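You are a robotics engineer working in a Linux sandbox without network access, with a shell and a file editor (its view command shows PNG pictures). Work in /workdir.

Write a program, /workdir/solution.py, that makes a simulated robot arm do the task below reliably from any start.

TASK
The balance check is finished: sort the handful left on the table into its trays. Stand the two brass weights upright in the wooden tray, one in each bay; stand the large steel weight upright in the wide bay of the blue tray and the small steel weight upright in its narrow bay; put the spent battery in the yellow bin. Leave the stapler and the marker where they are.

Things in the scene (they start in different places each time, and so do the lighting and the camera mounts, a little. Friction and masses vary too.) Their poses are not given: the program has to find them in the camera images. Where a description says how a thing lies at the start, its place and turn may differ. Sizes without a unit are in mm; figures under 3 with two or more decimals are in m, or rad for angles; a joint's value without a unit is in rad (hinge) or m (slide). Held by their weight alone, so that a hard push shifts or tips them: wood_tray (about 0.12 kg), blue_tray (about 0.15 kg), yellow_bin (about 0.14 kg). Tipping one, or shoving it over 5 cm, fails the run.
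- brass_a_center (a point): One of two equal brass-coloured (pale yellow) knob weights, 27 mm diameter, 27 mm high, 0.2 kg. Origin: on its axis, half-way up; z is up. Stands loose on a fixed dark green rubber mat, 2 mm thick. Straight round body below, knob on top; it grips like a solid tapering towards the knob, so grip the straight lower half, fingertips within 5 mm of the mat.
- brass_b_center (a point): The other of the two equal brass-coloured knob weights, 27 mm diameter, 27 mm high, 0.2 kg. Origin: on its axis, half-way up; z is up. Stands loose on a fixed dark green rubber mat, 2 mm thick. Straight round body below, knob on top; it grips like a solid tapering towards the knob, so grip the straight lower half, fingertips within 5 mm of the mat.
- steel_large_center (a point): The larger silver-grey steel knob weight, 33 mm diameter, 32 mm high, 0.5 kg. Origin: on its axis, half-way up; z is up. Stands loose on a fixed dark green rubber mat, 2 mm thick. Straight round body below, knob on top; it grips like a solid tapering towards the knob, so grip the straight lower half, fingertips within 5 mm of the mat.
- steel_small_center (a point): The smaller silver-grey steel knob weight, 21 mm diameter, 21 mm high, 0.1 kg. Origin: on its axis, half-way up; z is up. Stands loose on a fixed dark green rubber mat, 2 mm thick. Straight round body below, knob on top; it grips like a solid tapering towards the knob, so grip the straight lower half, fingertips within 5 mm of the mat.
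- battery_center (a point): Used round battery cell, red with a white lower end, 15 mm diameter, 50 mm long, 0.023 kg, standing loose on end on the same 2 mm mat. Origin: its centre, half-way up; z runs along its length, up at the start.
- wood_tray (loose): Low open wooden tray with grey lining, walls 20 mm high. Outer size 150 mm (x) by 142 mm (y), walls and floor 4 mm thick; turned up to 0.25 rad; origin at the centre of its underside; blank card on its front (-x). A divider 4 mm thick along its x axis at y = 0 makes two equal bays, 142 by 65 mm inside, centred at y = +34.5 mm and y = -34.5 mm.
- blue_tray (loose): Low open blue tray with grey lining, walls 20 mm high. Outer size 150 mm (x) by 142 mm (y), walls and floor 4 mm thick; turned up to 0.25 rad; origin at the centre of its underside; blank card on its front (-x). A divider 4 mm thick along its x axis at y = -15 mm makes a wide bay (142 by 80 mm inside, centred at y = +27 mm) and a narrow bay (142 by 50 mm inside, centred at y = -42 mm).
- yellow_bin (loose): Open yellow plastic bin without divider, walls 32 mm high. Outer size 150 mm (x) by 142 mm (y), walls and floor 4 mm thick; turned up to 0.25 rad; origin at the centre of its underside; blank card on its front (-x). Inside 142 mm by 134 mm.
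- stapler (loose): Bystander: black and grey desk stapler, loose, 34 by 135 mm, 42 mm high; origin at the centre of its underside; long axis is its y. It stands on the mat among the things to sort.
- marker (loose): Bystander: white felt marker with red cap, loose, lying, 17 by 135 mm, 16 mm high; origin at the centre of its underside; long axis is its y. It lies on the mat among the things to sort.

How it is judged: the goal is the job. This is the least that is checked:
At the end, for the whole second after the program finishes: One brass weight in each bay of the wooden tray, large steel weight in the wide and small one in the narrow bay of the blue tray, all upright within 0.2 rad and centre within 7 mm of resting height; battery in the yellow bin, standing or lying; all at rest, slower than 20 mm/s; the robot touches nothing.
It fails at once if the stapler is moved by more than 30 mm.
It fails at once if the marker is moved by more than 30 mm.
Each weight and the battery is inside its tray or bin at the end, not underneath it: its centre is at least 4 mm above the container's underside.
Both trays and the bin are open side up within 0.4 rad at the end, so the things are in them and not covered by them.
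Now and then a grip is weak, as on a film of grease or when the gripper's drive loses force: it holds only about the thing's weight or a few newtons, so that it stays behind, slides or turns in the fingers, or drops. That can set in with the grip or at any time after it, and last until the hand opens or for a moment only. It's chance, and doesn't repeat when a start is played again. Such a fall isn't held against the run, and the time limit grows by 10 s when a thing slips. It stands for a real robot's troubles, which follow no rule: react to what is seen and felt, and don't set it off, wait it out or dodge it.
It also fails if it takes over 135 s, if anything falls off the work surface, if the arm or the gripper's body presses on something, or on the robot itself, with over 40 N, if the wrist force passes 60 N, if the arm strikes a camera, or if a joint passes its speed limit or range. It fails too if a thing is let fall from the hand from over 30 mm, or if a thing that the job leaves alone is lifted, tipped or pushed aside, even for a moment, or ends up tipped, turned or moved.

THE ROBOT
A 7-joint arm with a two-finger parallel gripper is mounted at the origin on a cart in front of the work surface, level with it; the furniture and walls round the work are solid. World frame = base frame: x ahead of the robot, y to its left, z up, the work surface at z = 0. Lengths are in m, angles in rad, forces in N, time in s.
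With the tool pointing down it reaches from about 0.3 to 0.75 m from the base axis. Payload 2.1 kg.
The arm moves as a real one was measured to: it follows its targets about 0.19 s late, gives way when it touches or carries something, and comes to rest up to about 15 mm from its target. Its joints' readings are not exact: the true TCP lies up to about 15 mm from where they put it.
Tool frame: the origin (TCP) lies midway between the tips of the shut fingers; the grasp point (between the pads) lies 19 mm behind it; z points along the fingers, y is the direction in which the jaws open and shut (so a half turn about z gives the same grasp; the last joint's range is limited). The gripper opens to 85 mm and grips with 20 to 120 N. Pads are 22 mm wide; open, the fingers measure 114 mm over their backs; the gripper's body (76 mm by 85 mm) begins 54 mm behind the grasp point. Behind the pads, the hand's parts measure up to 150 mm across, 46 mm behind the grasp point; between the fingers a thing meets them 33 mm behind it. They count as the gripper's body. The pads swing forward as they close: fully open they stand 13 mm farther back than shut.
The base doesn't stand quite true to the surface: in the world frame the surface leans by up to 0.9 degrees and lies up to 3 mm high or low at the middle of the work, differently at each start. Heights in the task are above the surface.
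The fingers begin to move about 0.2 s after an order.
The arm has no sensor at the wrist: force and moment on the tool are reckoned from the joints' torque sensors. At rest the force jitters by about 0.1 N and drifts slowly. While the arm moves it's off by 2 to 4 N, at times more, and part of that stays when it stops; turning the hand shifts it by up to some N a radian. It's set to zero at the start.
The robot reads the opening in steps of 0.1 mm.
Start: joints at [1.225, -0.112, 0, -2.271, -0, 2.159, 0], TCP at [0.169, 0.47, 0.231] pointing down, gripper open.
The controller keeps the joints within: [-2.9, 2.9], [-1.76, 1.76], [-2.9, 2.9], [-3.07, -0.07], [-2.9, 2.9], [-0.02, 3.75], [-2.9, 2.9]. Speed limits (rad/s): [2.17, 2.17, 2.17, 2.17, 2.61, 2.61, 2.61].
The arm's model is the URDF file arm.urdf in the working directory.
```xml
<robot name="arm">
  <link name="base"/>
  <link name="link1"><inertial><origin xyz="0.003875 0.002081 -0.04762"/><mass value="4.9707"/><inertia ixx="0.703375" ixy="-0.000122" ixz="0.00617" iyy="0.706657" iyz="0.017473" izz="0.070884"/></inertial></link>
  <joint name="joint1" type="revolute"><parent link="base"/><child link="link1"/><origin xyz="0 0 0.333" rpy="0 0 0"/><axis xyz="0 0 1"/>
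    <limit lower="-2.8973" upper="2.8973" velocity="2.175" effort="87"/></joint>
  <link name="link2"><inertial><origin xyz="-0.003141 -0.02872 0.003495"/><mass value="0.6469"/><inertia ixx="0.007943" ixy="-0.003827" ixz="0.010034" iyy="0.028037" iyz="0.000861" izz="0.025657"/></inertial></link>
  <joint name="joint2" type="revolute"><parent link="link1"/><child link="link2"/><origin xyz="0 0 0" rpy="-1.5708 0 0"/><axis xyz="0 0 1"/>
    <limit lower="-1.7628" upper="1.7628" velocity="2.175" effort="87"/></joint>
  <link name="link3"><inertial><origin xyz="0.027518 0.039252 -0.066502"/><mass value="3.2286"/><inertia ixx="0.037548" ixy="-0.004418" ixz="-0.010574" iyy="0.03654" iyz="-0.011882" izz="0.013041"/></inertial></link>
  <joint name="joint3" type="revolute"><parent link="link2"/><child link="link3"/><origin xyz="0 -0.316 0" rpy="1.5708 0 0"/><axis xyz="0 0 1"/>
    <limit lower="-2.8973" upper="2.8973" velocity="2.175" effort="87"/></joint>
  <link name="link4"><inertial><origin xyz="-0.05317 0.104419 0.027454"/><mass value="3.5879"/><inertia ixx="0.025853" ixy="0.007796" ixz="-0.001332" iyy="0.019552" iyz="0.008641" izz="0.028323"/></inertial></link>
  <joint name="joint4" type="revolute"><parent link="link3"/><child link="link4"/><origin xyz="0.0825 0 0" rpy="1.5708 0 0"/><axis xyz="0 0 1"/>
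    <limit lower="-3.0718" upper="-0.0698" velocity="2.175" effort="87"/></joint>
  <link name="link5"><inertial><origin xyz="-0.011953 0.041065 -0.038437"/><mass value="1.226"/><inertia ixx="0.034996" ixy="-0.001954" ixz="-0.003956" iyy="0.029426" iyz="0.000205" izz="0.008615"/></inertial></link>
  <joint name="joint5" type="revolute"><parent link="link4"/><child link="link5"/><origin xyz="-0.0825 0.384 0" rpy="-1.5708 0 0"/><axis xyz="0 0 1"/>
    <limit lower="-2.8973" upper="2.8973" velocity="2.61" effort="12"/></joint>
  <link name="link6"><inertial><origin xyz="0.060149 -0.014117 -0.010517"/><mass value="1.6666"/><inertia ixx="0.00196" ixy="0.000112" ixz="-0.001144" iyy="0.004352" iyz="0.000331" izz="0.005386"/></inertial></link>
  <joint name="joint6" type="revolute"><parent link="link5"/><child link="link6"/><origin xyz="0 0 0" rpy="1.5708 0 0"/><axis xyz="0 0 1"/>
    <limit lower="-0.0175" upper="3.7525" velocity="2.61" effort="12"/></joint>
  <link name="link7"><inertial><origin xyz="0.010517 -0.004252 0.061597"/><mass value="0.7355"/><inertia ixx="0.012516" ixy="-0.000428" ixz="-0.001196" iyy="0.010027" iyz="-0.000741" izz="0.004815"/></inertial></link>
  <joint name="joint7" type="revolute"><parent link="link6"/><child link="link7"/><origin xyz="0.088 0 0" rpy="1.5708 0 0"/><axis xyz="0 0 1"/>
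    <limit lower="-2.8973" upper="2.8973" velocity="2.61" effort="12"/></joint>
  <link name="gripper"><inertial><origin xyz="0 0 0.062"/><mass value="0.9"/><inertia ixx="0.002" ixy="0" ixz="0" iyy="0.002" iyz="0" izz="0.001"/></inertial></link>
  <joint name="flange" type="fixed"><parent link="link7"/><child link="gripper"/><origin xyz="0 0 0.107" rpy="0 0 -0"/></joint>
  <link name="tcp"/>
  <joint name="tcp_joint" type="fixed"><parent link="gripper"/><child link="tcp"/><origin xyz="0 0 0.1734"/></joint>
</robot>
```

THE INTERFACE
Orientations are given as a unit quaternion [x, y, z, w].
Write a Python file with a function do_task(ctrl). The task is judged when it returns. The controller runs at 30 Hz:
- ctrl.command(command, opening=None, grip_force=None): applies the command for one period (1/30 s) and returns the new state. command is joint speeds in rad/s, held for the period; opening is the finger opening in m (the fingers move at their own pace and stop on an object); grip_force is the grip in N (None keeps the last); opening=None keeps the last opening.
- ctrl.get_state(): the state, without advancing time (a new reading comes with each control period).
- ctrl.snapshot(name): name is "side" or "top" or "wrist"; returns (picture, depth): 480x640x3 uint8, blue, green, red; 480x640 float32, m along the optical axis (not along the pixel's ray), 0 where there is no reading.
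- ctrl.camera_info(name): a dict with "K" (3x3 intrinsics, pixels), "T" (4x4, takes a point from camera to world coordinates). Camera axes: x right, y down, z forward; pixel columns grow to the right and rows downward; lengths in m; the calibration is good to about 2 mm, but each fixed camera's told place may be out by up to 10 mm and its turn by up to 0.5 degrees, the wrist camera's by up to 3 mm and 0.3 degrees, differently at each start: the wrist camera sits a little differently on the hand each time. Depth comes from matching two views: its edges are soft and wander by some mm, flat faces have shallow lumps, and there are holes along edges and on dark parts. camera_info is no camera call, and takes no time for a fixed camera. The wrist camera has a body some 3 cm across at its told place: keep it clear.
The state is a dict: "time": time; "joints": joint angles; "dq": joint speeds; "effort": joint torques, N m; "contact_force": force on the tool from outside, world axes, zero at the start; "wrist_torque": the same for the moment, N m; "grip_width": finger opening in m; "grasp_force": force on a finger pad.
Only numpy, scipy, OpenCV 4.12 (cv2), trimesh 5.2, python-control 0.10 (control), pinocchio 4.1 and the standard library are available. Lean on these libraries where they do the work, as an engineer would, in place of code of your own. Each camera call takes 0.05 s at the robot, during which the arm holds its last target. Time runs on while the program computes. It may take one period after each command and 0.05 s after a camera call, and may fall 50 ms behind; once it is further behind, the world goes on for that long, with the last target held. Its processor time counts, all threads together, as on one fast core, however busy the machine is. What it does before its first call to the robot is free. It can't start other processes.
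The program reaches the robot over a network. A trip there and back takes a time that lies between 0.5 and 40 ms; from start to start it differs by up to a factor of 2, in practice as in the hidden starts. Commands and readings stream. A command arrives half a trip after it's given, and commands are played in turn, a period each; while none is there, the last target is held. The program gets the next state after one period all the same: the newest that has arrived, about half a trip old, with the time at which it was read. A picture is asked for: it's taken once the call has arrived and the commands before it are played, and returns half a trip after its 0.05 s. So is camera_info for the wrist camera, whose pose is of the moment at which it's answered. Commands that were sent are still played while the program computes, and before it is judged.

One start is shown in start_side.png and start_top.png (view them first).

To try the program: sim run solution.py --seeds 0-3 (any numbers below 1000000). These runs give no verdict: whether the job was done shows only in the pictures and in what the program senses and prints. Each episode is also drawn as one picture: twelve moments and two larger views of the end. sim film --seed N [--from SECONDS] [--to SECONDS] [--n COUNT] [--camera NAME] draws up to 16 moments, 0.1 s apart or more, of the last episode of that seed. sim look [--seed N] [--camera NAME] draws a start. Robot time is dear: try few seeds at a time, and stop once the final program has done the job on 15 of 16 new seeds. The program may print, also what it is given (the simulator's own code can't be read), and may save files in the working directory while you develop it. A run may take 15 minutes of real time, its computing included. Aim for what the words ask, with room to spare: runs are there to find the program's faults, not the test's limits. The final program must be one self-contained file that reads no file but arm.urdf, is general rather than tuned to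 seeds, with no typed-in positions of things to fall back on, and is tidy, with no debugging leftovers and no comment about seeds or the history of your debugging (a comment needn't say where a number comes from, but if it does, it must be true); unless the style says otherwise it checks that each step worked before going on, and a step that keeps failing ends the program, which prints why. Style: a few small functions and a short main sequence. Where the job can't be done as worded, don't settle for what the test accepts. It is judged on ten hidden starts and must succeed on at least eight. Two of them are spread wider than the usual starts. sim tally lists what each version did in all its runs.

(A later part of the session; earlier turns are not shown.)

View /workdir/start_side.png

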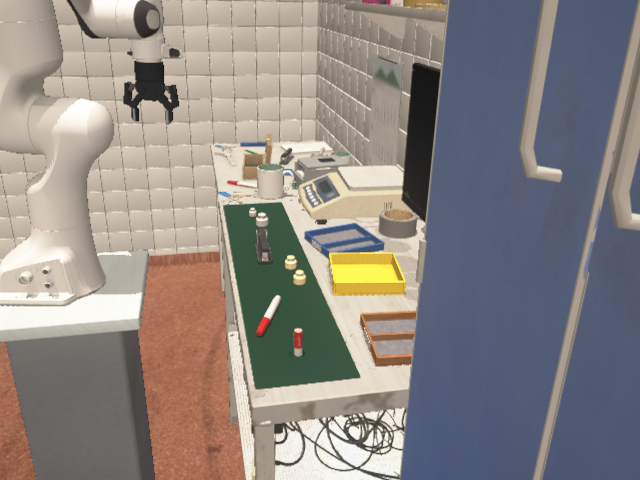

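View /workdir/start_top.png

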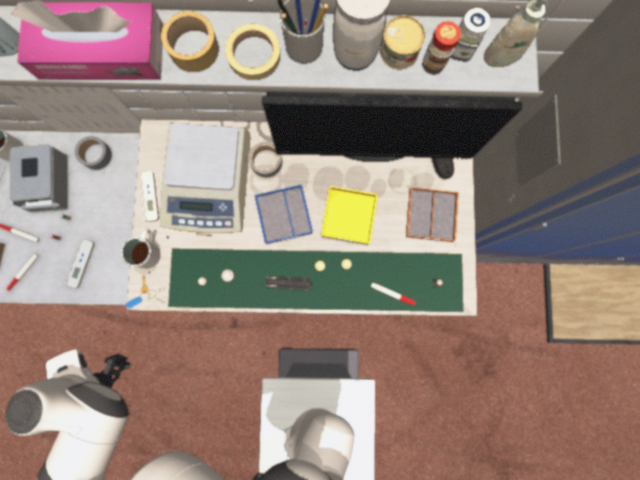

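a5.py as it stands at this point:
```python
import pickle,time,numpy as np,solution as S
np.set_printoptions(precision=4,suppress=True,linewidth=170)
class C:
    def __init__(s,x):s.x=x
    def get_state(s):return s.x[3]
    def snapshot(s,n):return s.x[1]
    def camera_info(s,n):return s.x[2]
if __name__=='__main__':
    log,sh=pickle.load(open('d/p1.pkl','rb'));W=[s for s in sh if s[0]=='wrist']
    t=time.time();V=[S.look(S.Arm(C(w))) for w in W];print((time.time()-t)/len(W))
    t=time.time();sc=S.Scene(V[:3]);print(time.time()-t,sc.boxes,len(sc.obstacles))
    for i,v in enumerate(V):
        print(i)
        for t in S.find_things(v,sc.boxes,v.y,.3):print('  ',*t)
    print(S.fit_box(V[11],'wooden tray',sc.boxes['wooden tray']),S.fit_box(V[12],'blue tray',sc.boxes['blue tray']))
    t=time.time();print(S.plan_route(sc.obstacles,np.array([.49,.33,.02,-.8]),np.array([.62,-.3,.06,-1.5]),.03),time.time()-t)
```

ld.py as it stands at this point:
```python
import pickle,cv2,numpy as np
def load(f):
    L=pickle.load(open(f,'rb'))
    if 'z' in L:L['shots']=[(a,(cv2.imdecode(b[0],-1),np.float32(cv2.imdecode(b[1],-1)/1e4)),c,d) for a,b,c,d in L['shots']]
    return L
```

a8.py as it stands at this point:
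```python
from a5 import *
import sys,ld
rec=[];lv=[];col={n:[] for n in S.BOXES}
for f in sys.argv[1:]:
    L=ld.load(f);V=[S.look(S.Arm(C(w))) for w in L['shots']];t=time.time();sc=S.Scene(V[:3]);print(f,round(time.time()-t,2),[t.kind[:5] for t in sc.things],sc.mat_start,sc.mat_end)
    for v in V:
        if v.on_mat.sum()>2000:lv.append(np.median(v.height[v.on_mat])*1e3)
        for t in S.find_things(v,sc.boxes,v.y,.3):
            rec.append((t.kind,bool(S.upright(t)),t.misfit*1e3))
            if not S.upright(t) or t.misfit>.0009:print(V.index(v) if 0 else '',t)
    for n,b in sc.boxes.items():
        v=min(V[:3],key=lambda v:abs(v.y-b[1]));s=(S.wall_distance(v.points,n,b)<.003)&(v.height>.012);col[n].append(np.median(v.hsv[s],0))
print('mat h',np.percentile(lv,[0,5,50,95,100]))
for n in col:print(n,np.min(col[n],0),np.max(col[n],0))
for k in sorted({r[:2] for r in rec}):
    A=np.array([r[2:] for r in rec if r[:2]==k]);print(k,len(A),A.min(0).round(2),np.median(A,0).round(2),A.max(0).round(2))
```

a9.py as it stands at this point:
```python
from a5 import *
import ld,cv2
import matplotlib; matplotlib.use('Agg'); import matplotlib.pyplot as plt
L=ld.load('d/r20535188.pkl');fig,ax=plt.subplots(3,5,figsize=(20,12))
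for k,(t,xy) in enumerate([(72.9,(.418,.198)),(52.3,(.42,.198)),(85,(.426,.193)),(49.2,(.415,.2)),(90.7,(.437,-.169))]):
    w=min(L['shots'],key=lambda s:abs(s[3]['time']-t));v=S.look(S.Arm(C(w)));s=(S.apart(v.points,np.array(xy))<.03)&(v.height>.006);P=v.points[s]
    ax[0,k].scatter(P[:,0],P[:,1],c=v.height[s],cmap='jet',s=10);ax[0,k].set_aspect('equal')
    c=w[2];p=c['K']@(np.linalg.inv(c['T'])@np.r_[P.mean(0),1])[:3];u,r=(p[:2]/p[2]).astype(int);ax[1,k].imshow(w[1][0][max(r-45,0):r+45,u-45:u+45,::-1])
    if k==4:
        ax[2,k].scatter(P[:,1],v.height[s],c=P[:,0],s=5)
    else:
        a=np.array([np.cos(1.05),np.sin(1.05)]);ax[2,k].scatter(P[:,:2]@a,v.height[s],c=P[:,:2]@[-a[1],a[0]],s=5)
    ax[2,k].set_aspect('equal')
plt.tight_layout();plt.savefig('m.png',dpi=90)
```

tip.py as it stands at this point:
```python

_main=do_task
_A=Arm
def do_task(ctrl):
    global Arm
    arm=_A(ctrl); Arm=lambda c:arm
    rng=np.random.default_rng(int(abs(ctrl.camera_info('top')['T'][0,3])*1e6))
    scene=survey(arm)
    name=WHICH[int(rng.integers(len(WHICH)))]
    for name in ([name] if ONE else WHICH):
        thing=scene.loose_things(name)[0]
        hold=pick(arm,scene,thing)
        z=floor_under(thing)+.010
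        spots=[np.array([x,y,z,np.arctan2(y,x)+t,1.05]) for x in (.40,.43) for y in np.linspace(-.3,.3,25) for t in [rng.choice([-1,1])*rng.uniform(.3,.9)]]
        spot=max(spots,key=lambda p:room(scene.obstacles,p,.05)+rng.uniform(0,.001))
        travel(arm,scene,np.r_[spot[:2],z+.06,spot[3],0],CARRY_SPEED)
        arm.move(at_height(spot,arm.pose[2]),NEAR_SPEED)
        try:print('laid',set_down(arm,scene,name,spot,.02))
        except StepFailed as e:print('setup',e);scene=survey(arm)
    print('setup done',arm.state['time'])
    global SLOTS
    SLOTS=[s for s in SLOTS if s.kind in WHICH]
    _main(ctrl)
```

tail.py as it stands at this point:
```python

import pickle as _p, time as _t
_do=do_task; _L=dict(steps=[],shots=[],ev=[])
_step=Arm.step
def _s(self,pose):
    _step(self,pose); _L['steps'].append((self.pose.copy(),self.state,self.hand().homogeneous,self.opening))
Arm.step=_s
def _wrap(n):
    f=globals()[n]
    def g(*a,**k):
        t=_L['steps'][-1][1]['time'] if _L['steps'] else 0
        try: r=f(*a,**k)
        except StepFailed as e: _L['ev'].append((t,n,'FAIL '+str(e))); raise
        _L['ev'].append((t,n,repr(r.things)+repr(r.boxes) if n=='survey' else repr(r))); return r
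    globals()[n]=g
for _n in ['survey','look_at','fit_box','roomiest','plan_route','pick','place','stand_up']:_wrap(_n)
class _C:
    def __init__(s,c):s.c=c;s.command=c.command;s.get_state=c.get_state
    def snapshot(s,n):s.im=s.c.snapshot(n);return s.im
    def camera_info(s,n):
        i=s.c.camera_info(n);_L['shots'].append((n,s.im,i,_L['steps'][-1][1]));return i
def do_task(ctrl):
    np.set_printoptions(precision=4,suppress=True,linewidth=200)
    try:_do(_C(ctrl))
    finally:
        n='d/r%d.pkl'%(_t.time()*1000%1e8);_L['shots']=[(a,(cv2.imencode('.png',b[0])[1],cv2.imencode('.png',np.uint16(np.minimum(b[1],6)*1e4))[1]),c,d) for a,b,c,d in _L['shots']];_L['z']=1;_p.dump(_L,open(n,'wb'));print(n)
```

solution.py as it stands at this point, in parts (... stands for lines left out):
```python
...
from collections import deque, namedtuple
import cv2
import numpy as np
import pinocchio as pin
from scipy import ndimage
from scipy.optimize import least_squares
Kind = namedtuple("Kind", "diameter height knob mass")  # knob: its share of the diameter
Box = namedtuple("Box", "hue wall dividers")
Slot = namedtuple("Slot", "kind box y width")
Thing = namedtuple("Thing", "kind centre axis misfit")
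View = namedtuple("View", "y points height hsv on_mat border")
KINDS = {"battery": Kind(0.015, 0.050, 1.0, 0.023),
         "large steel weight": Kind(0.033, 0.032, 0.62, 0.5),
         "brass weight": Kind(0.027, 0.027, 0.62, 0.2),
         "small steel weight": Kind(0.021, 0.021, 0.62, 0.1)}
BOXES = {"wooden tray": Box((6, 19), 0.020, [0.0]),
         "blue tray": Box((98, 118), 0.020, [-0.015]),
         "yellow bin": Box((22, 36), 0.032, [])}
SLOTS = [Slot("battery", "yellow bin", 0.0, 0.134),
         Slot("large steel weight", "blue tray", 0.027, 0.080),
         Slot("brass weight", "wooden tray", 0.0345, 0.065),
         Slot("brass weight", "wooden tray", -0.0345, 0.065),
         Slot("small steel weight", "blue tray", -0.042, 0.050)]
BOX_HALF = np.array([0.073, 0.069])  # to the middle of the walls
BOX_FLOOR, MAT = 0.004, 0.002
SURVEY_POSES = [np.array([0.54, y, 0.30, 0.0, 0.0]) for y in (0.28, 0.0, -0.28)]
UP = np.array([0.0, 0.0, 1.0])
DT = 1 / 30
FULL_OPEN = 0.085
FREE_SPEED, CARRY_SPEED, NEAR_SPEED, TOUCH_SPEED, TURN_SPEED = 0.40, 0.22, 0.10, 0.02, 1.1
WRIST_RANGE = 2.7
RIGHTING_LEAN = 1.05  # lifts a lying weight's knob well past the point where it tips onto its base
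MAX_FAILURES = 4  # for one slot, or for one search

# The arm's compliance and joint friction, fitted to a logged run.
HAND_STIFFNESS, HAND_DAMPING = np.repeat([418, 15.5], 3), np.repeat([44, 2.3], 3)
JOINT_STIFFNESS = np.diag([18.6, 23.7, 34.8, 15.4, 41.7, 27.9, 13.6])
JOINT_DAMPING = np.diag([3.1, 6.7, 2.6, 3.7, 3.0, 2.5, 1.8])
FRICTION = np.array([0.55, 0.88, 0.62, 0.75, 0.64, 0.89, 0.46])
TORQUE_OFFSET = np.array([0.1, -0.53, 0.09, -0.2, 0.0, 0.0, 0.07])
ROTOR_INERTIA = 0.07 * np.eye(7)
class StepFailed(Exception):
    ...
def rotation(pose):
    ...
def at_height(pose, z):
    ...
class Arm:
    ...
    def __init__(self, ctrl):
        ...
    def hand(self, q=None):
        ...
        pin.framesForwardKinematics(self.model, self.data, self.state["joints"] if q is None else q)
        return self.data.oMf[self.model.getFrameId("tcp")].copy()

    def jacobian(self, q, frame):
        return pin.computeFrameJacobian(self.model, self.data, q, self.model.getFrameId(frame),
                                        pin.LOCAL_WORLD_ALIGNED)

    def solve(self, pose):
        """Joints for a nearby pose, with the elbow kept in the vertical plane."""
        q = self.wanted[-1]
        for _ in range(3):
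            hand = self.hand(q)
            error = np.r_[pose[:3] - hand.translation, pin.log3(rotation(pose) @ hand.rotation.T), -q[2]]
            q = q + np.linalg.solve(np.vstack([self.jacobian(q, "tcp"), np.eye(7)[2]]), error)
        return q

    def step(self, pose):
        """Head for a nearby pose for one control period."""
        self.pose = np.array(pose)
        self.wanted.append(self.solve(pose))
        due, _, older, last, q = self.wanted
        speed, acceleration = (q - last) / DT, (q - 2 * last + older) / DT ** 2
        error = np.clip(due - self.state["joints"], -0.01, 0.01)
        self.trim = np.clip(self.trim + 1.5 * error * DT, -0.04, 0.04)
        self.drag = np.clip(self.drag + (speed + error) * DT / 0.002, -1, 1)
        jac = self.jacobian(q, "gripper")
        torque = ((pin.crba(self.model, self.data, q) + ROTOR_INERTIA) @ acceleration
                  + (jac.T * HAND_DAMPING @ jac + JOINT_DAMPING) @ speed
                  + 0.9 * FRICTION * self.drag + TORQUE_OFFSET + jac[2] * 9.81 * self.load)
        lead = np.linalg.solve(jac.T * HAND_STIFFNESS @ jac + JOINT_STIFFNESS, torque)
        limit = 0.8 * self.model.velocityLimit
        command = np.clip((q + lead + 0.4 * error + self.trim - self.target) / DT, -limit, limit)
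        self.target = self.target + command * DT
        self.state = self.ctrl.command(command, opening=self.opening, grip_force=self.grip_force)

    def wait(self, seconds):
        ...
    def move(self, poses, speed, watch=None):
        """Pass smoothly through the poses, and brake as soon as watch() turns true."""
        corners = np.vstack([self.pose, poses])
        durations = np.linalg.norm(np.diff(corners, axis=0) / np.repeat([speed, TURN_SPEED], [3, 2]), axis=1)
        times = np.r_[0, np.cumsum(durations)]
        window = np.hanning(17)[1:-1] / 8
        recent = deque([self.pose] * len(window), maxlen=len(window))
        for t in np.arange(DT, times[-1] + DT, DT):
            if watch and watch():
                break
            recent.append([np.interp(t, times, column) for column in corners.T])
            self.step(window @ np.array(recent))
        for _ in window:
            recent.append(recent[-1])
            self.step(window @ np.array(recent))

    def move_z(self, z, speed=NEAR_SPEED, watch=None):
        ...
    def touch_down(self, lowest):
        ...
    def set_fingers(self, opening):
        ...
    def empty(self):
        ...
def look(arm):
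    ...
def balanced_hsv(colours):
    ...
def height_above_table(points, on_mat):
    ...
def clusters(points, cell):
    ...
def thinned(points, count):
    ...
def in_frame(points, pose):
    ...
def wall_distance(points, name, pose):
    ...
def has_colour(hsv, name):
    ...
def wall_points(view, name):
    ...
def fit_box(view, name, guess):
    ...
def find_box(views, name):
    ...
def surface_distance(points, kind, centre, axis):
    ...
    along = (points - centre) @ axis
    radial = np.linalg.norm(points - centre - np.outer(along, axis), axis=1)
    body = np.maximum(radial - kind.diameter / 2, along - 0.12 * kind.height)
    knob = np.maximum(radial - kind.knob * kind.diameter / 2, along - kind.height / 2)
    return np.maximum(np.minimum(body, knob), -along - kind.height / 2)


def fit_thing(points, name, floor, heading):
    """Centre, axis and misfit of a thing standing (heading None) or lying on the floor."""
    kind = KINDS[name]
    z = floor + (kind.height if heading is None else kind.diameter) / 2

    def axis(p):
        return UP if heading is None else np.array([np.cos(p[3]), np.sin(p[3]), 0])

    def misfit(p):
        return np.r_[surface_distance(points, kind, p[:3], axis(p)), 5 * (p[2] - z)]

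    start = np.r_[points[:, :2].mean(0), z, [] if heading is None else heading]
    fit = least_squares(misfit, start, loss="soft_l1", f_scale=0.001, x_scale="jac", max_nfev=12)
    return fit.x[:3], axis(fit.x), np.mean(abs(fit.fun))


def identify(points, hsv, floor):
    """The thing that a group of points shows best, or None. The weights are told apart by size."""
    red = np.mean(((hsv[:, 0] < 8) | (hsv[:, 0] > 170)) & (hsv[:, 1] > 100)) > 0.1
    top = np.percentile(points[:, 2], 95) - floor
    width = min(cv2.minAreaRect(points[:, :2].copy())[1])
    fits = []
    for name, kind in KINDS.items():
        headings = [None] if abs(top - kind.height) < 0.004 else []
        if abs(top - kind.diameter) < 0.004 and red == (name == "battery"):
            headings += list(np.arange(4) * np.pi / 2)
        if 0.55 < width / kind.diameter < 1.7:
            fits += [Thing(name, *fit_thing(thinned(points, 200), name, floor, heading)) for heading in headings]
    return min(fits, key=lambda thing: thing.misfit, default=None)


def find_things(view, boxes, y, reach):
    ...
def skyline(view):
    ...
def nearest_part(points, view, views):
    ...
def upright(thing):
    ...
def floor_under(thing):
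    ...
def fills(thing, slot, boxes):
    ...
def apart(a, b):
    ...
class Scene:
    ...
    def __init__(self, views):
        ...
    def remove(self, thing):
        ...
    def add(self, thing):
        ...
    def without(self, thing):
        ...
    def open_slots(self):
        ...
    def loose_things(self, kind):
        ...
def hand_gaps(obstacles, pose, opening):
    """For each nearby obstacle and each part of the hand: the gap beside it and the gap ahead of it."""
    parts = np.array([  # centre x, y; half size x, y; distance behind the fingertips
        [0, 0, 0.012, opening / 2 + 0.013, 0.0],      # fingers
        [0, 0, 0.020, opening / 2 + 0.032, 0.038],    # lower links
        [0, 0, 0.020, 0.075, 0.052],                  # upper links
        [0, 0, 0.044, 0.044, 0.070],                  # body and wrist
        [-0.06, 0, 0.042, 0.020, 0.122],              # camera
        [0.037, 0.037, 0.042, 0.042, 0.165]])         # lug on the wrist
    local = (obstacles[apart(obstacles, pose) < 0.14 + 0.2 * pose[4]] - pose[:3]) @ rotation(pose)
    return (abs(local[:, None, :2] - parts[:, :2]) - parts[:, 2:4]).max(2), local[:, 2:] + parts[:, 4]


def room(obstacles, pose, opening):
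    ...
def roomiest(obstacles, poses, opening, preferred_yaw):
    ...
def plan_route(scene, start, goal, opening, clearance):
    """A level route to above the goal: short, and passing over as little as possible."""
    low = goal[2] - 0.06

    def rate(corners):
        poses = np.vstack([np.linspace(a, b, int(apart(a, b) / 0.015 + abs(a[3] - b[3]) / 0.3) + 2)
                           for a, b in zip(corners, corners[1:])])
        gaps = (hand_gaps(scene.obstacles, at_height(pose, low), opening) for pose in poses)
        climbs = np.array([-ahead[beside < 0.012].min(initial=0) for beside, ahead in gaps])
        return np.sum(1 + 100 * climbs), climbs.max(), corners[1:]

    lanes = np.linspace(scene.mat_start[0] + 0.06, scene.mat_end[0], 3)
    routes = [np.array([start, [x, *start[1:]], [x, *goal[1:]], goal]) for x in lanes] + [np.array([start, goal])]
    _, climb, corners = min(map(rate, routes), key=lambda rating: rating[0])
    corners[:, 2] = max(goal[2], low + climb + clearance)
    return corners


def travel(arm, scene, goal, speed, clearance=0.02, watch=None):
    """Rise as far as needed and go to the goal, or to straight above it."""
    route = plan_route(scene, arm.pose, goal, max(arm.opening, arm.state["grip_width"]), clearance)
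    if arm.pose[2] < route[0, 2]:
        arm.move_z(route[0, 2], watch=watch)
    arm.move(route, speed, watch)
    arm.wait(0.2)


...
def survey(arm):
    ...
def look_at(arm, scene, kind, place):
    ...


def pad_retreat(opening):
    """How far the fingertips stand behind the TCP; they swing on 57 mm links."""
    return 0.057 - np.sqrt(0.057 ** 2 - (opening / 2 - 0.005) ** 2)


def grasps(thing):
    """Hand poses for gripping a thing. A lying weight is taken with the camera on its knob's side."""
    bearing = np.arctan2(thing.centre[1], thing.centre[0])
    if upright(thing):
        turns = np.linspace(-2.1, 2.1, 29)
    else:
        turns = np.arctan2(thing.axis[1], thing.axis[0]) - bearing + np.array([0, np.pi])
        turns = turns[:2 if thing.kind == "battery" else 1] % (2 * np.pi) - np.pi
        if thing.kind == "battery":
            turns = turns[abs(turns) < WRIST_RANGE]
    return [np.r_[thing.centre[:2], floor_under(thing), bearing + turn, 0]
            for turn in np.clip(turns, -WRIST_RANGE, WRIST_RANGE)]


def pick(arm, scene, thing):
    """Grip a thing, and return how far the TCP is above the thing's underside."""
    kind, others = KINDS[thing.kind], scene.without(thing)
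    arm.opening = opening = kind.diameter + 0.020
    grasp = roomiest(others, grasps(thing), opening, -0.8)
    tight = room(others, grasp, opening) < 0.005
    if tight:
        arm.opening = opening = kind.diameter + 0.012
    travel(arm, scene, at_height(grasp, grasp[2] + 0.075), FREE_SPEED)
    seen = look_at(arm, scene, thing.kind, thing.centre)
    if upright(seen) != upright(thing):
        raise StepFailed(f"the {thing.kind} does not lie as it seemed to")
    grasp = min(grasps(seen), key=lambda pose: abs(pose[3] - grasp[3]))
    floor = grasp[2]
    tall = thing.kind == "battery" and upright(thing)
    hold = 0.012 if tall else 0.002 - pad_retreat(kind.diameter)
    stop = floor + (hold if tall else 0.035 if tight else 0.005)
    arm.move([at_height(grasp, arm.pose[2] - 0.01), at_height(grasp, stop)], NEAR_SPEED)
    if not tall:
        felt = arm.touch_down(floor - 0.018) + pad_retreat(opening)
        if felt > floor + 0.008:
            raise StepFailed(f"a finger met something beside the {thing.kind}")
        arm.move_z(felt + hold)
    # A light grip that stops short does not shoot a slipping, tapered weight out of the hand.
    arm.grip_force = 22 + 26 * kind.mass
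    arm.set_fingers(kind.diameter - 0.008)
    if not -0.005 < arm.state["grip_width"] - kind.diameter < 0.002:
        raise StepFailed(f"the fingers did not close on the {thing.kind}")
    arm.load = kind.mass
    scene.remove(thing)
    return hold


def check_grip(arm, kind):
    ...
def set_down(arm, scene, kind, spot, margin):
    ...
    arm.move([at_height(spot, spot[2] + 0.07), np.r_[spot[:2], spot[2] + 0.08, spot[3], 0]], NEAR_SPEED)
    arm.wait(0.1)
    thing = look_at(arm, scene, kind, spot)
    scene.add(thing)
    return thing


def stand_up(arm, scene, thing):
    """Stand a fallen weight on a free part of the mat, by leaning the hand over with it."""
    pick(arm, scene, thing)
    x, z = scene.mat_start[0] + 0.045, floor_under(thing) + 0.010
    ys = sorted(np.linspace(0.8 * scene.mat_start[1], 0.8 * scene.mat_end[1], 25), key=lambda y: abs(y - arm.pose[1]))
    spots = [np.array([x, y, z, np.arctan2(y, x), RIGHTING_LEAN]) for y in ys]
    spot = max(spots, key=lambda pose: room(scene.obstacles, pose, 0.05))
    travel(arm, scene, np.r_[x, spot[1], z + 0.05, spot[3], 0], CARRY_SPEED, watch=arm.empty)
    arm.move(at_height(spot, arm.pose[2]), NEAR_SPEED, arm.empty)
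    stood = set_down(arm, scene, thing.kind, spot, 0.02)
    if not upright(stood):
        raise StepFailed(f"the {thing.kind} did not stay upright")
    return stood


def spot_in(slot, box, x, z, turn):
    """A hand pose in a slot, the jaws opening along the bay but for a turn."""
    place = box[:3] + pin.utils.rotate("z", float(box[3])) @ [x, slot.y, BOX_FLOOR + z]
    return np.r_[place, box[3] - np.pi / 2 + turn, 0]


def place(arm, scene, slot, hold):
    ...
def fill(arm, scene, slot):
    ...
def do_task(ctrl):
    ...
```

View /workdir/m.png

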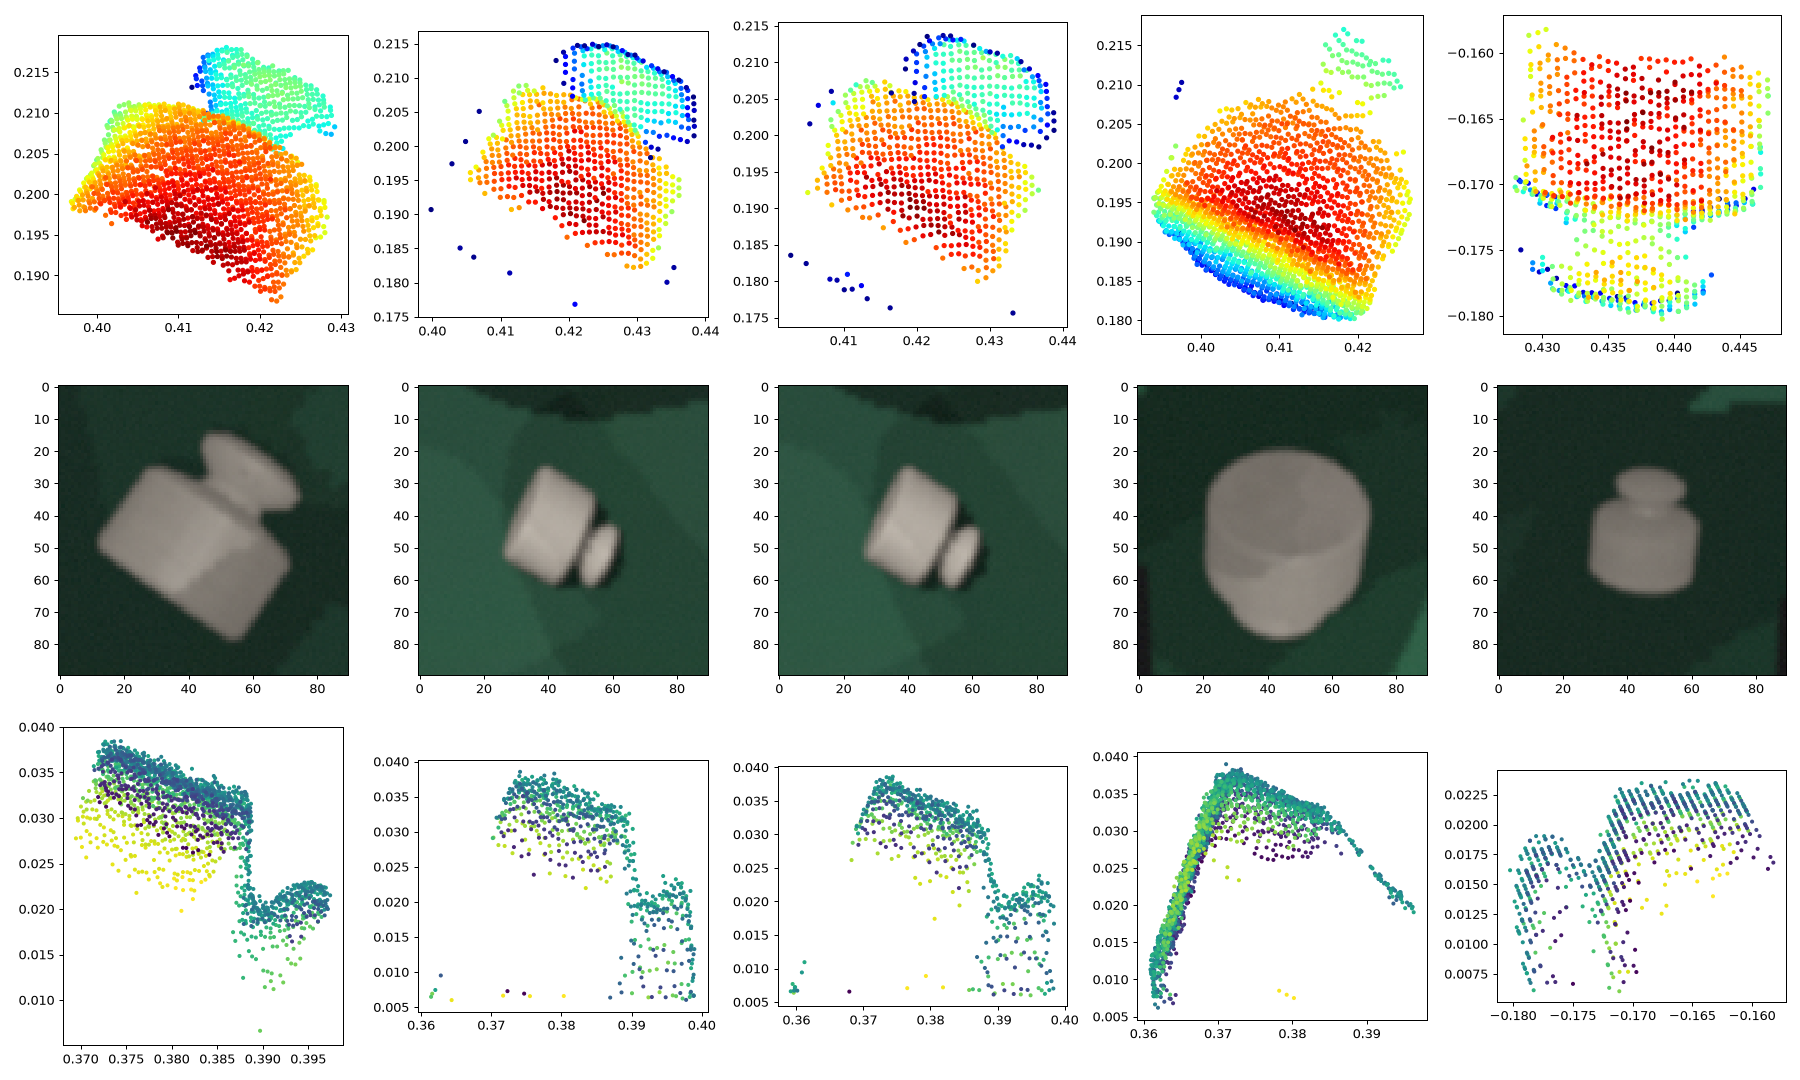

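```bash
cd /workdir; cp solution.py v2.py; python - <<'E'
s=open('solution.py').read()
def rep(a,b):
    global s
    assert a in s,a
    s=s.replace(a,b)
def cut(a,b,new):
    global s
    i=s.index(a);j=s.index(b,i) if b else len(s);s=s[:i]+new+s[j:]
cut('    def solve(self','    def step(self','''    def solve(self, pose):
        """Joints for a nearby pose. The elbow swings out only to spare the wrist its limit or a singularity."""
        q = last = self.wanted[-1]
        for _ in range(3):
            hand = self.hand(q)
            excess = q[6] - np.clip(q[6], -2.5, 2.5)
            rows = np.vstack([self.jacobian(q, "tcp"), 0.02 * np.eye(7), 0.01 * np.eye(7)[2],
                              0.1 * abs(excess) * np.eye(7)[6]])
            errors = np.r_[pose[:3] - hand.translation, pin.log3(rotation(pose) @ hand.rotation.T),
                           0.02 * (last - q), -0.01 * q[2], -0.05 * abs(excess) * excess]
            q = q + np.linalg.lstsq(rows, errors, rcond=None)[0]
        return np.clip(q, self.model.lowerPositionLimit + 0.06, self.model.upperPositionLimit - 0.06)

''')
rep('WRIST_RANGE = 2.7\n','')
rep('''        limit = 0.8 * self.model.velocityLimit
        command = np.clip((q + lead + 0.4 * error + self.trim - self.target) / DT, -limit, limit)
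''','''        command = (q + lead + 0.4 * error + self.trim - self.target) / DT
        command /= max(1.0, *abs(command) / (0.85 * self.model.velocityLimit))
''')
rep('''        window = np.hanning(17)[1:-1] / 8
''','''        window = np.hanning(25 if speed > CARRY_SPEED else 17)[1:-1]
        window /= window.sum()
''')
cut('def fit_thing','def identify','''def fit_thing(points, name, floor, heading):
    """Centre, axis and misfit of a thing standing (heading None) or lying, perhaps knob down."""
    kind = KINDS[name]
    z = floor + (kind.height if heading is None else kind.diameter) / 2

    def axis(p):
        return UP if heading is None else pin.rpy.rpyToMatrix(0.0, p[4], p[3])[:, 0]

    def misfit(p):
        return np.r_[surface_distance(points, kind, p[:3], axis(p)), 5 * (p[2] - z)]

    start = np.r_[points[:, :2].mean(0), z, [] if heading is None else [heading, 0.2]]
    reach = np.array([0.02, 0.02, 0.005, 1.5, 0.25])[:len(start)]
    fit = least_squares(misfit, start, bounds=(start - reach, start + reach), x_scale=reach,
                        loss="soft_l1", f_scale=0.001, max_nfev=15)
    return fit.x[:3], axis(fit.x), np.mean(abs(fit.fun))


''')
rep("if abs(top - kind.diameter) < 0.004 and","if -0.003 < top - kind.diameter < 0.005 and")
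cut('def grasps','def pick','''def grasps(thing):
    """Hand poses for gripping a thing. A lying weight is taken square to its axis, camera on the knob's side."""
    bearing = np.arctan2(thing.centre[1], thing.centre[0])
    away = np.arctan2(thing.axis[1], thing.axis[0]) - bearing
    if upright(thing):
        turns, lean = np.linspace(-2.1, 2.1, 29), 0.0
    elif thing.kind == "battery":
        turns, lean = [(away + np.pi / 2) % np.pi - np.pi / 2], 0.0
    else:
        turns, lean = [away % (2 * np.pi) - np.pi], min(np.arcsin(thing.axis[2]), 0.0)
    place = thing.centre[:2] + 0.01 * lean * thing.axis[:2]
    return [np.r_[place, floor_under(thing), bearing + turn, lean] for turn in turns]


''')
rep('''    travel(arm, scene, at_height(grasp, grasp[2] + 0.075), FREE_SPEED)
''','''    travel(arm, scene, np.r_[grasp[:2], grasp[2] + 0.075, grasp[3], 0], FREE_SPEED)
''')
rep('''    floor = grasp[2]
    tall''','''    floor = grasp[2] + 0.011 * abs(np.sin(grasp[4]))  # a leaning pad lands on its corner
    tall''')
rep("0.14 + 0.2 * pose[4]","0.14 + 0.2 * abs(pose[4])")
rep('''    travel(arm, scene, np.r_[x, spot[1], z + 0.05, spot[3], 0], CARRY_SPEED, watch=arm.empty)
''','''    travel(arm, scene, np.r_[x, spot[1], z + 0.05, spot[3], 0], CARRY_SPEED, 0.03, arm.empty)
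''')
rep('''        arm.move_z(route[0, 2], watch=watch)
''','''        arm.move_z(route[0, 2], watch=watch)
''')
rep('''    routes = [np.array([start, [x''','''    start = np.r_[start[:4], 0]
    routes = [np.array([start, [x''')
open('solution.py','w').write(s)
E
cat > a10.py <<'E'
from a5 import *
import ld
L=ld.load('d/r20535188.pkl');V=[S.look(S.Arm(C(w))) for w in L['shots']];sc=S.Scene(V[:3])
for w,v in zip(L['shots'],V):
    t0=time.time();T=S.find_things(v,sc.boxes,v.y,.3);t0=time.time()-t0
    for t in T:
        if not S.upright(t):print('%.1f %.2fs'%(w[3]['time'],t0),t.kind,t.centre,'head %.2f dip %.2f fit %.2f'%(np.arctan2(t.axis[1],t.axis[0]),-np.arcsin(t.axis[2]),t.misfit*1e3))
E
cat > a11.py <<'E'
import numpy as np,solution as S,pinocchio as pin
from multiprocessing import Pool
np.set_printoptions(precision=2,suppress=True,linewidth=170)
class F:
    def get_state(s):return dict(joints=np.array([1.225,-.112,0,-2.271,0,2.159,0]))
class A(S.Arm):
    def step(s,pose):
        s.pose=np.array(pose);s.wanted.append(s.solve(pose));h=s.hand(s.wanted[-1])
        s.log.append(np.r_[abs(s.wanted[-1]-s.wanted[-2]).max()*30,np.linalg.norm(h.translation-pose[:3])*1e3,np.linalg.norm(pin.log3(S.rotation(pose)@h.rotation.T)),abs(s.wanted[-1][2:])])
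def run(a):
    x,y,turn,lean=a;r=A(F());r.log=[];b=np.arctan2(y,x)
    r.move(S.SURVEY_POSES[1],.4);r.log=[];r.move([x,y,.08,b+turn,0],.4);r.wait(.2)
    r.move([[x,y,.07,b+turn,lean],[x,y,.01,b+turn,lean]],.1);r.wait(.5);g=r.log[-1];r.move_z(.06)
    y2=np.clip(y,-.33,.33);b2=np.arctan2(y2,.405)
    r.move([[x,y,.06,b+turn,0],[.405,y2,.06,b2,0]],.22);r.move([.405,y2,.06,b2,1.05],.1);r.move_z(.01);e=r.log[-1]
    return np.r_[a,np.max(r.log,0),g[1:3],e[3]]
J=[(x,y,t,l) for x,y in[(.38,0),(.45,.1),(.42,-.38),(.52,.4),(.68,-.35),(.62,.1)] for t in np.linspace(-np.pi,np.pi,13) for l in(0,-.42)]
R=np.array(Pool(4).map(run,J));print('x y turn lean | speed perr rerr q3 q4 q5 q6 q7 | grasp perr rerr, q3 end');print(R[:,4:].max(0));print(R[np.argsort(-R[:,4])[:8]]);print(R[np.argsort(-R[:,-2])[:8]]);print(R[(abs(R[:,2])<2)&(R[:,3]==0),4:].max(0))
E
export OMP_NUM_THREADS=1; python a10.py; python a11.py; python a8.py d/r19*.pkl d/r201*.pkl d/r202*.pkl
```

```text
19.8 0.05s battery [ 0.4454 -0.1327  0.0139] head -0.86 dip -0.02 fit 0.48
21.4 0.14s battery [ 0.4377 -0.1343  0.0106] head 2.29 dip 0.03 fit 0.54
33.8 0.09s small steel weight [ 0.4395 -0.1679  0.0161] head -1.67 dip 0.35 fit 0.41
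33.8 0.09s battery [ 0.4497 -0.1327  0.0136] head 2.42 dip 0.02 fit 0.50
52.3 0.18s large steel weight [0.4225 0.1972 0.0227] head 1.13 dip 0.42 fit 0.86
53.8 0.22s large steel weight [0.4196 0.1886 0.0205] head 1.06 dip 0.36 fit 0.64
53.8 0.22s battery [ 0.4585 -0.1355  0.0136] head -0.74 dip -0.04 fit 0.62
53.8 0.22s small steel weight [ 0.4476 -0.1707  0.0158] head -1.75 dip 0.37 fit 0.57
55.3 0.07s small steel weight [ 0.4399 -0.1768  0.013 ] head -1.46 dip 0.37 fit 0.72
55.3 0.07s battery [ 0.4495 -0.1418  0.0097] head 2.39 dip 0.03 fit 0.57
57.2 0.06s small steel weight [ 0.4393 -0.1667  0.0157] head -1.67 dip 0.37 fit 0.45
57.2 0.06s battery [ 0.4501 -0.1318  0.0131] head 2.41 dip 0.03 fit 0.47
70.1 0.04s battery [ 0.628  -0.3571  0.0162] head -1.52 dip -0.03 fit 0.49
72.9 0.11s large steel weight [0.4143 0.1984 0.0264] head 1.04 dip 0.39 fit 0.72
85.0 0.16s large steel weight [0.4227 0.1956 0.0227] head 1.14 dip 0.42 fit 0.87
86.5 0.15s large steel weight [0.4193 0.1879 0.021 ] head 1.05 dip 0.34 fit 0.70
86.5 0.15s small steel weight [ 0.4475 -0.1712  0.0158] head -1.69 dip 0.16 fit 0.54
88.0 0.08s small steel weight [ 0.4391 -0.178   0.0128] head -1.63 dip 0.09 fit 0.76
88.0 0.08s battery [ 0.632  -0.3596  0.0195] head -1.53 dip -0.02 fit 0.74
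90.7 0.05s small steel weight [ 0.4371 -0.1684  0.0155] head -1.69 dip 0.05 fit 0.58
120.2 0.15s large steel weight [0.412  0.1952 0.0263] head 1.14 dip 0.39 fit 0.69
128.3 0.18s large steel weight [0.4228 0.1939 0.0221] head 1.08 dip 0.44 fit 0.84
129.8 0.33s large steel weight [0.4192 0.1849 0.0205] head 1.04 dip 0.37 fit 0.73
131.3 0.08s battery [ 0.632  -0.3602  0.0196] head -1.56 dip -0.03 fit 0.76
136.2 0.15s large steel weight [0.4136 0.196  0.0249] head 1.10 dip 0.39 fit 0.70
144.3 0.23s large steel weight [0.4216 0.19   0.0233] head 1.13 dip 0.35 fit 0.98
x y turn lean | speed perr rerr q3 q4 q5 q6 q7 | grasp perr rerr, q3 end
[131.49 857.84   2.56   2.84   3.01   2.84   3.69   2.84 207.02   0.42   1.33]
[[  0.68  -0.35  -2.62  -0.42 131.49 555.21   2.27   1.6    3.01   2.84   2.15   2.75  60.24   0.02   0.65]
 [  0.68  -0.35   2.09  -0.42 109.5  857.84   2.56   2.84   2.21   2.84   3.69   2.84  26.56   0.01   0.21]
 [  0.68  -0.35  -3.14  -0.42  45.92 273.96   0.67   0.89   2.32   0.88   2.57   2.84 192.54   0.42   0.  ]
 [  0.68  -0.35   3.14  -0.42  44.61 315.12   0.67   0.89   2.32   0.88   2.57   2.84 201.41   0.18   0.  ]
 [  0.68  -0.35   2.62  -0.42  39.9  330.03   0.66   0.13   2.32   0.12   2.57   2.75 207.02   0.05   0.  ]
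 [  0.68  -0.35  -2.09  -0.42  13.93  50.87   0.04   0.08   2.32   0.29   2.57   2.29  26.56   0.01   0.  ]
 [  0.38   0.     0.52  -0.42   5.31   2.4    0.     0.29   2.95   2.03   3.03   2.45   0.     0.     0.  ]
 [  0.38   0.    -0.52  -0.42   5.31   2.4    0.     0.29   2.95   2.03   3.03   2.45   0.     0.     0.  ]]
[[  0.68  -0.35  -3.14  -0.42  45.92 273.96   0.67   0.89   2.32   0.88   2.57   2.84 192.54   0.42   0.  ]
 [  0.68  -0.35   3.14  -0.42  44.61 315.12   0.67   0.89   2.32   0.88   2.57   2.84 201.41   0.18   0.  ]
 [  0.38   0.    -3.14  -0.42   3.58 161.66   0.4    1.75   2.78   1.63   2.61   2.84  40.18   0.12   1.33]
 [  0.38   0.     3.14  -0.42   3.58 161.66   0.4    1.75   2.78   1.63   2.61   2.84  40.18   0.12   1.33]
 [  0.68  -0.35   2.62  -0.42  39.9  330.03   0.66   0.13   2.32   0.12   2.57   2.75 207.02   0.05   0.  ]
 [  0.52   0.4    3.14  -0.42   4.77  10.86   0.04   0.82   2.32   0.69   2.57   2.84   0.65   0.03   0.  ]
 [  0.52   0.4   -3.14  -0.42   4.77  10.86   0.04   0.82   2.32   0.69   2.57   2.84   0.65   0.03   0.  ]
 [  0.38   0.     0.    -0.42   1.9   57.64   0.09   0.02   3.01   0.     3.69   0.    17.52   0.03   0.  ]]
[ 4.77 10.86  0.    0.08  2.79  0.04  2.88  1.58  0.    0.    0.  ]
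d/r19615933.pkl 0.46 ['brass', 'large', 'batte', 'small', 'brass'] [ 0.3635 -0.412 ] [0.5344 0.4234]
d/r19798234.pkl 0.38 ['brass', 'batte', 'small', 'brass', 'large'] [ 0.3619 -0.4165] [0.5324 0.4223]
d/r19798541.pkl 0.47 ['small', 'brass', 'brass', 'batte', 'large'] [ 0.3638 -0.4138] [0.5342 0.4245]
d/r19834489.pkl 0.71 ['small', 'batte', 'brass', 'brass', 'large'] [ 0.3611 -0.4168] [0.5324 0.4216]
 Thing(kind='large steel weight', centre=array([ 0.5005, -0.0878,  0.0249]), axis=array([0., 0., 1.]), misfit=np.float64(0.0009170748971896631))
 Thing(kind='small steel weight', centre=array([ 0.5997, -0.2455,  0.0208]), axis=array([0., 0., 1.]), misfit=np.float64(0.0009141757078474039))
d/r20176446.pkl 0.86 ['brass', 'brass', 'batte', 'large', 'small'] [ 0.3617 -0.4157] [0.5327 0.4231]
d/r20180281.pkl 0.57 ['batte', 'large', 'brass', 'brass', 'small'] [ 0.3594 -0.4151] [0.53   0.4244]
d/r20200774.pkl 0.42 ['brass', 'small', 'brass', 'large', 'batte'] [ 0.3637 -0.4191] [0.5335 0.3944]
mat h [1.8347 1.8632 1.9546 2.0428 2.0686]
wooden tray [ 14. 122. 115.] [ 16. 153. 173.]
blue tray [107.  122.  127.5] [109. 179. 168.]
yellow bin [ 25. 199. 120.] [ 26. 248. 153.]
('battery', True) 43 [0.44] [0.6] [0.87]
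('brass weight', True) 128 [0.44] [0.63] [0.88]
('large steel weight', True) 65 [0.51] [0.66] [0.92]
('small steel weight', True) 71 [0.41] [0.57] [0.91]
```

```bash
cd /workdir; python - <<'E'
s=open('solution.py').read();old=open('v2.py').read()
def rep(a,b):
    global s
    assert a in s,a
    s=s.replace(a,b)
def cut(a,b,new):
    global s
    i=s.index(a);j=s.index(b,i) if b else len(s);s=s[:i]+new+s[j:]
cut('    def solve(self','    def step(self',old[old.index('    def solve(self'):old.index('    def step(self')])
open('solution.py','w').write(s)
E
cat > a12.py <<'E'
exec(open('a11.py').read().split('def run')[0])
def run(a):
    x,turn=a;r=A(F());r.log=[];lean=-.45
    r.move(S.SURVEY_POSES[1],.4);r.move([x,0,.08,turn,0],.4);r.log=[]
    r.move([[x,0,.07,turn,lean],[x,0,.0,turn,lean]],.1);r.move_z(.07);r.move([.407,0,.07,0,0],.22);m=np.max(r.log,0)
    return '%4.1f%s'%(min(m[0],9.9),'*' if m[4]>3.0 or m[5]>2.7 or m[6]>3.6 or m[7]>2.8 else ' ')
X=np.arange(.38,.84,.04);T=np.arange(0,2.81,.3);R=np.array(Pool(4).map(run,[(x,t) for x in X for t in T])).reshape(len(X),-1)
print('    ',*['%4.1f '%t for t in T])
for x,r in zip(X,R):print('%.2f'%x,*r)
E
OMP_NUM_THREADS=1 python a12.py
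```

```text
      0.0   0.3   0.6   0.9   1.2   1.5   1.8   2.1   2.4   2.7 
0.38  2.0*  9.1   4.8   3.4   2.7   2.3   2.1   1.9   1.8*  1.7*
0.42  1.9*  8.2   4.6   3.3   2.6   2.3   2.1   1.9   1.8   1.7*
0.46  1.9*  6.7   4.2   3.1   2.5   2.2   2.0   1.9   1.8   1.7*
0.50  1.8   5.7   3.8   2.8   2.3   2.1   1.9   1.8   1.7   1.6*
0.54  1.8   4.8   3.4   2.6   2.1   1.9   1.8   1.7   1.7   1.6*
0.58  1.8   4.0   3.1   2.4   1.9   1.8   1.7   1.7   1.6   1.6*
0.62  1.8   3.2   2.7   2.2   1.8   1.6   1.6   1.6   1.5   1.6*
0.66  1.8   2.5   2.3   2.0   1.7   1.5   1.5   1.5   1.5   1.7*
0.70  1.9   1.9   2.0   1.8   1.6   1.4   1.4   1.4   1.9   9.9*
0.74  1.9   1.8   1.7   1.6   1.4   1.2   1.5   9.9*  9.9*  9.9*
0.78  2.0   1.9   1.6   1.5   1.3   1.5   9.9*  9.9*  9.9*  9.9*
0.82  9.9*  9.9*  9.9*  9.9   9.9*  9.9*  9.9*  9.9*  9.9*  9.9*
```

```bash
cd /workdir; python - <<'E'
s=open('solution.py').read()
def rep(a,b):
    global s
    assert a in s,a
    s=s.replace(a,b)
def cut(a,b,new):
    global s
    i=s.index(a);j=s.index(b,i) if b else len(s);s=s[:i]+new+s[j:]
rep('''FREE_SPEED, CARRY_SPEED, NEAR_SPEED, TOUCH_SPEED, TURN_SPEED = 0.40, 0.22, 0.10, 0.02, 1.1
''','''FREE_SPEED, CARRY_SPEED, NEAR_SPEED, TOUCH_SPEED = 0.40, 0.22, 0.10, 0.02
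TURN_SPEED, LEAN_SPEED = 1.2, 0.65
''')
rep('''        durations = np.linalg.norm(np.diff(corners, axis=0) / np.repeat([speed, TURN_SPEED], [3, 2]), axis=1)
''','''        durations = np.linalg.norm(np.diff(corners, axis=0) / ([speed] * 3 + [TURN_SPEED, LEAN_SPEED]), axis=1)
''')
cut('def grasps','def pick','''def bearing(place):
    return np.arctan2(place[1], place[0])


def level_grasps(thing):
    """Hand poses for gripping a thing from straight above."""
    if upright(thing):
        turns = np.linspace(-2.1, 2.1, 29)
    else:
        turn = (bearing(thing.axis) - bearing(thing.centre)) % np.pi
        turns = [turn for turn in (turn, turn - np.pi) if abs(turn) < 2.1]
    return [np.r_[thing.centre[:2], floor_under(thing), bearing(thing.centre) + turn, 0] for turn in turns]


def righting_grasps(thing):
    """The hand pose square to a lying weight with the camera on the knob's side, if the arm can take it."""
    turn = (bearing(thing.axis) - bearing(thing.centre)) % (2 * np.pi) - np.pi
    if not 0.9 < abs(turn) < 2.5 or np.linalg.norm(thing.centre[:2]) > 0.68:
        return []
    lean = min(np.arcsin(thing.axis[2]), 0.0)
    place = thing.centre[:2] + 0.01 * lean * thing.axis[:2]
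    return [np.r_[place, floor_under(thing), bearing(thing.centre) + turn, lean]]


''')
rep('''def pick(arm, scene, thing):
''','''def pick(arm, scene, thing, grasps=level_grasps):
''')
rep('''    if upright(seen) != upright(thing):''','''    if upright(seen) != upright(thing) or not grasps(seen):''')
cut('def stand_up','def spot_in','''def move_to_mat(arm, scene, thing, grasps, inset, turn, lean):
    """Put a fallen weight down again on a free part of the mat, with the hand turned and leant as given."""
    pick(arm, scene, thing, grasps)
    x, z = scene.mat_start[0] + inset, floor_under(thing) + 0.01 * lean
    ys = sorted(0.8 * np.linspace(scene.mat_start[1], scene.mat_end[1], 25), key=lambda y: abs(y - arm.pose[1]))
    spots = [np.array([x, y, z, bearing([x, y]) + turn, lean]) for y in ys]
    spot = max(spots, key=lambda pose: room(scene.obstacles, pose, FULL_OPEN))
    travel(arm, scene, np.r_[x, spot[1], z + 0.05, spot[3], 0], CARRY_SPEED, 0.03, arm.empty)
    return set_down(arm, scene, thing.kind, spot, 0.018)


def stand_up(arm, scene, thing):
    """Stand a fallen weight on the mat, first laying it where the hand can lean over with it."""
    if not any(room(scene.without(thing), pose, 0.05) > 0.005 for pose in righting_grasps(thing)):
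        thing = move_to_mat(arm, scene, thing, level_grasps, 0.09, -np.pi / 2, 0.0)
    if not upright(thing) and righting_grasps(thing):
        thing = move_to_mat(arm, scene, thing, righting_grasps, 0.045, 0.0, RIGHTING_LEAN)
    if not upright(thing):
        raise StepFailed(f"the {thing.kind} could not be stood up")
    return thing


''')
open('solution.py','w').write(s)
t=open('tip.py').read()
t=t.replace("        arm.move(at_height(spot,arm.pose[2]),NEAR_SPEED)\n","").replace("rng.uniform(.3,.9)","rng.uniform(.2,.9)")
open('tip.py','w').write(t)
E
cat > mk2.sh <<'E'
(cat solution.py; echo "WHICH=$1;ONE=False"; cat tip.py tail.py | sed 's/^_step=Arm.step/_step=_A.step/; s/^Arm.step=_s/_A.step=_s/; s/i=s.c.camera_info(n);_L/i=s.c.camera_info(n);n=="wrist" and _L/') > dev2.py
E
sh mk2.sh '["large steel weight"]'; sim run dev2.py --seeds 7;  sh mk2.sh '["small steel weight"]'; sim run dev2.py --seeds 8
```

```text
seed 7: ran (86.12 s, 1.59 s of it while the program computed)
  peaks (forces smoothed over 0.04 s; joint_speed as a share of its limit): {'wrist_N': 9.3, 'joint_speed': 0.76}
  printed:
    laid Thing(kind='large steel weight', centre=array([ 0.4513, -0.1431,  0.0238]), axis=array([-0.9785, -0.1088, -0.1751]), misfit=np.float64(0.0013797820271416348))
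    setup done 24.6833
    77 s: large steel weight put in the blue tray
    Done: all five things are seen in their places.
    d/r21121633.pkl
seed 7 drawn, picture: /workdir/pics/film_13_7.png
1 run
seed 8: ran (82.68 s, 1.52 s of it while the program computed)
  peaks (forces smoothed over 0.04 s; joint_speed as a share of its limit): {'wrist_N': 10.55, 'joint_speed': 0.56}
  printed:
    laid Thing(kind='small steel weight', centre=array([0.4256, 0.0544, 0.0158]), axis=array([ 0.9491, -0.2946, -0.1116]), misfit=np.float64(0.0004252583052385229))
    setup done 26.2833
    74 s: small steel weight put in the blue tray
    Done: all five things are seen in their places.
    d/r21326524.pkl
seed 8 drawn, picture: /workdir/pics/film_14_8.png
1 run
```

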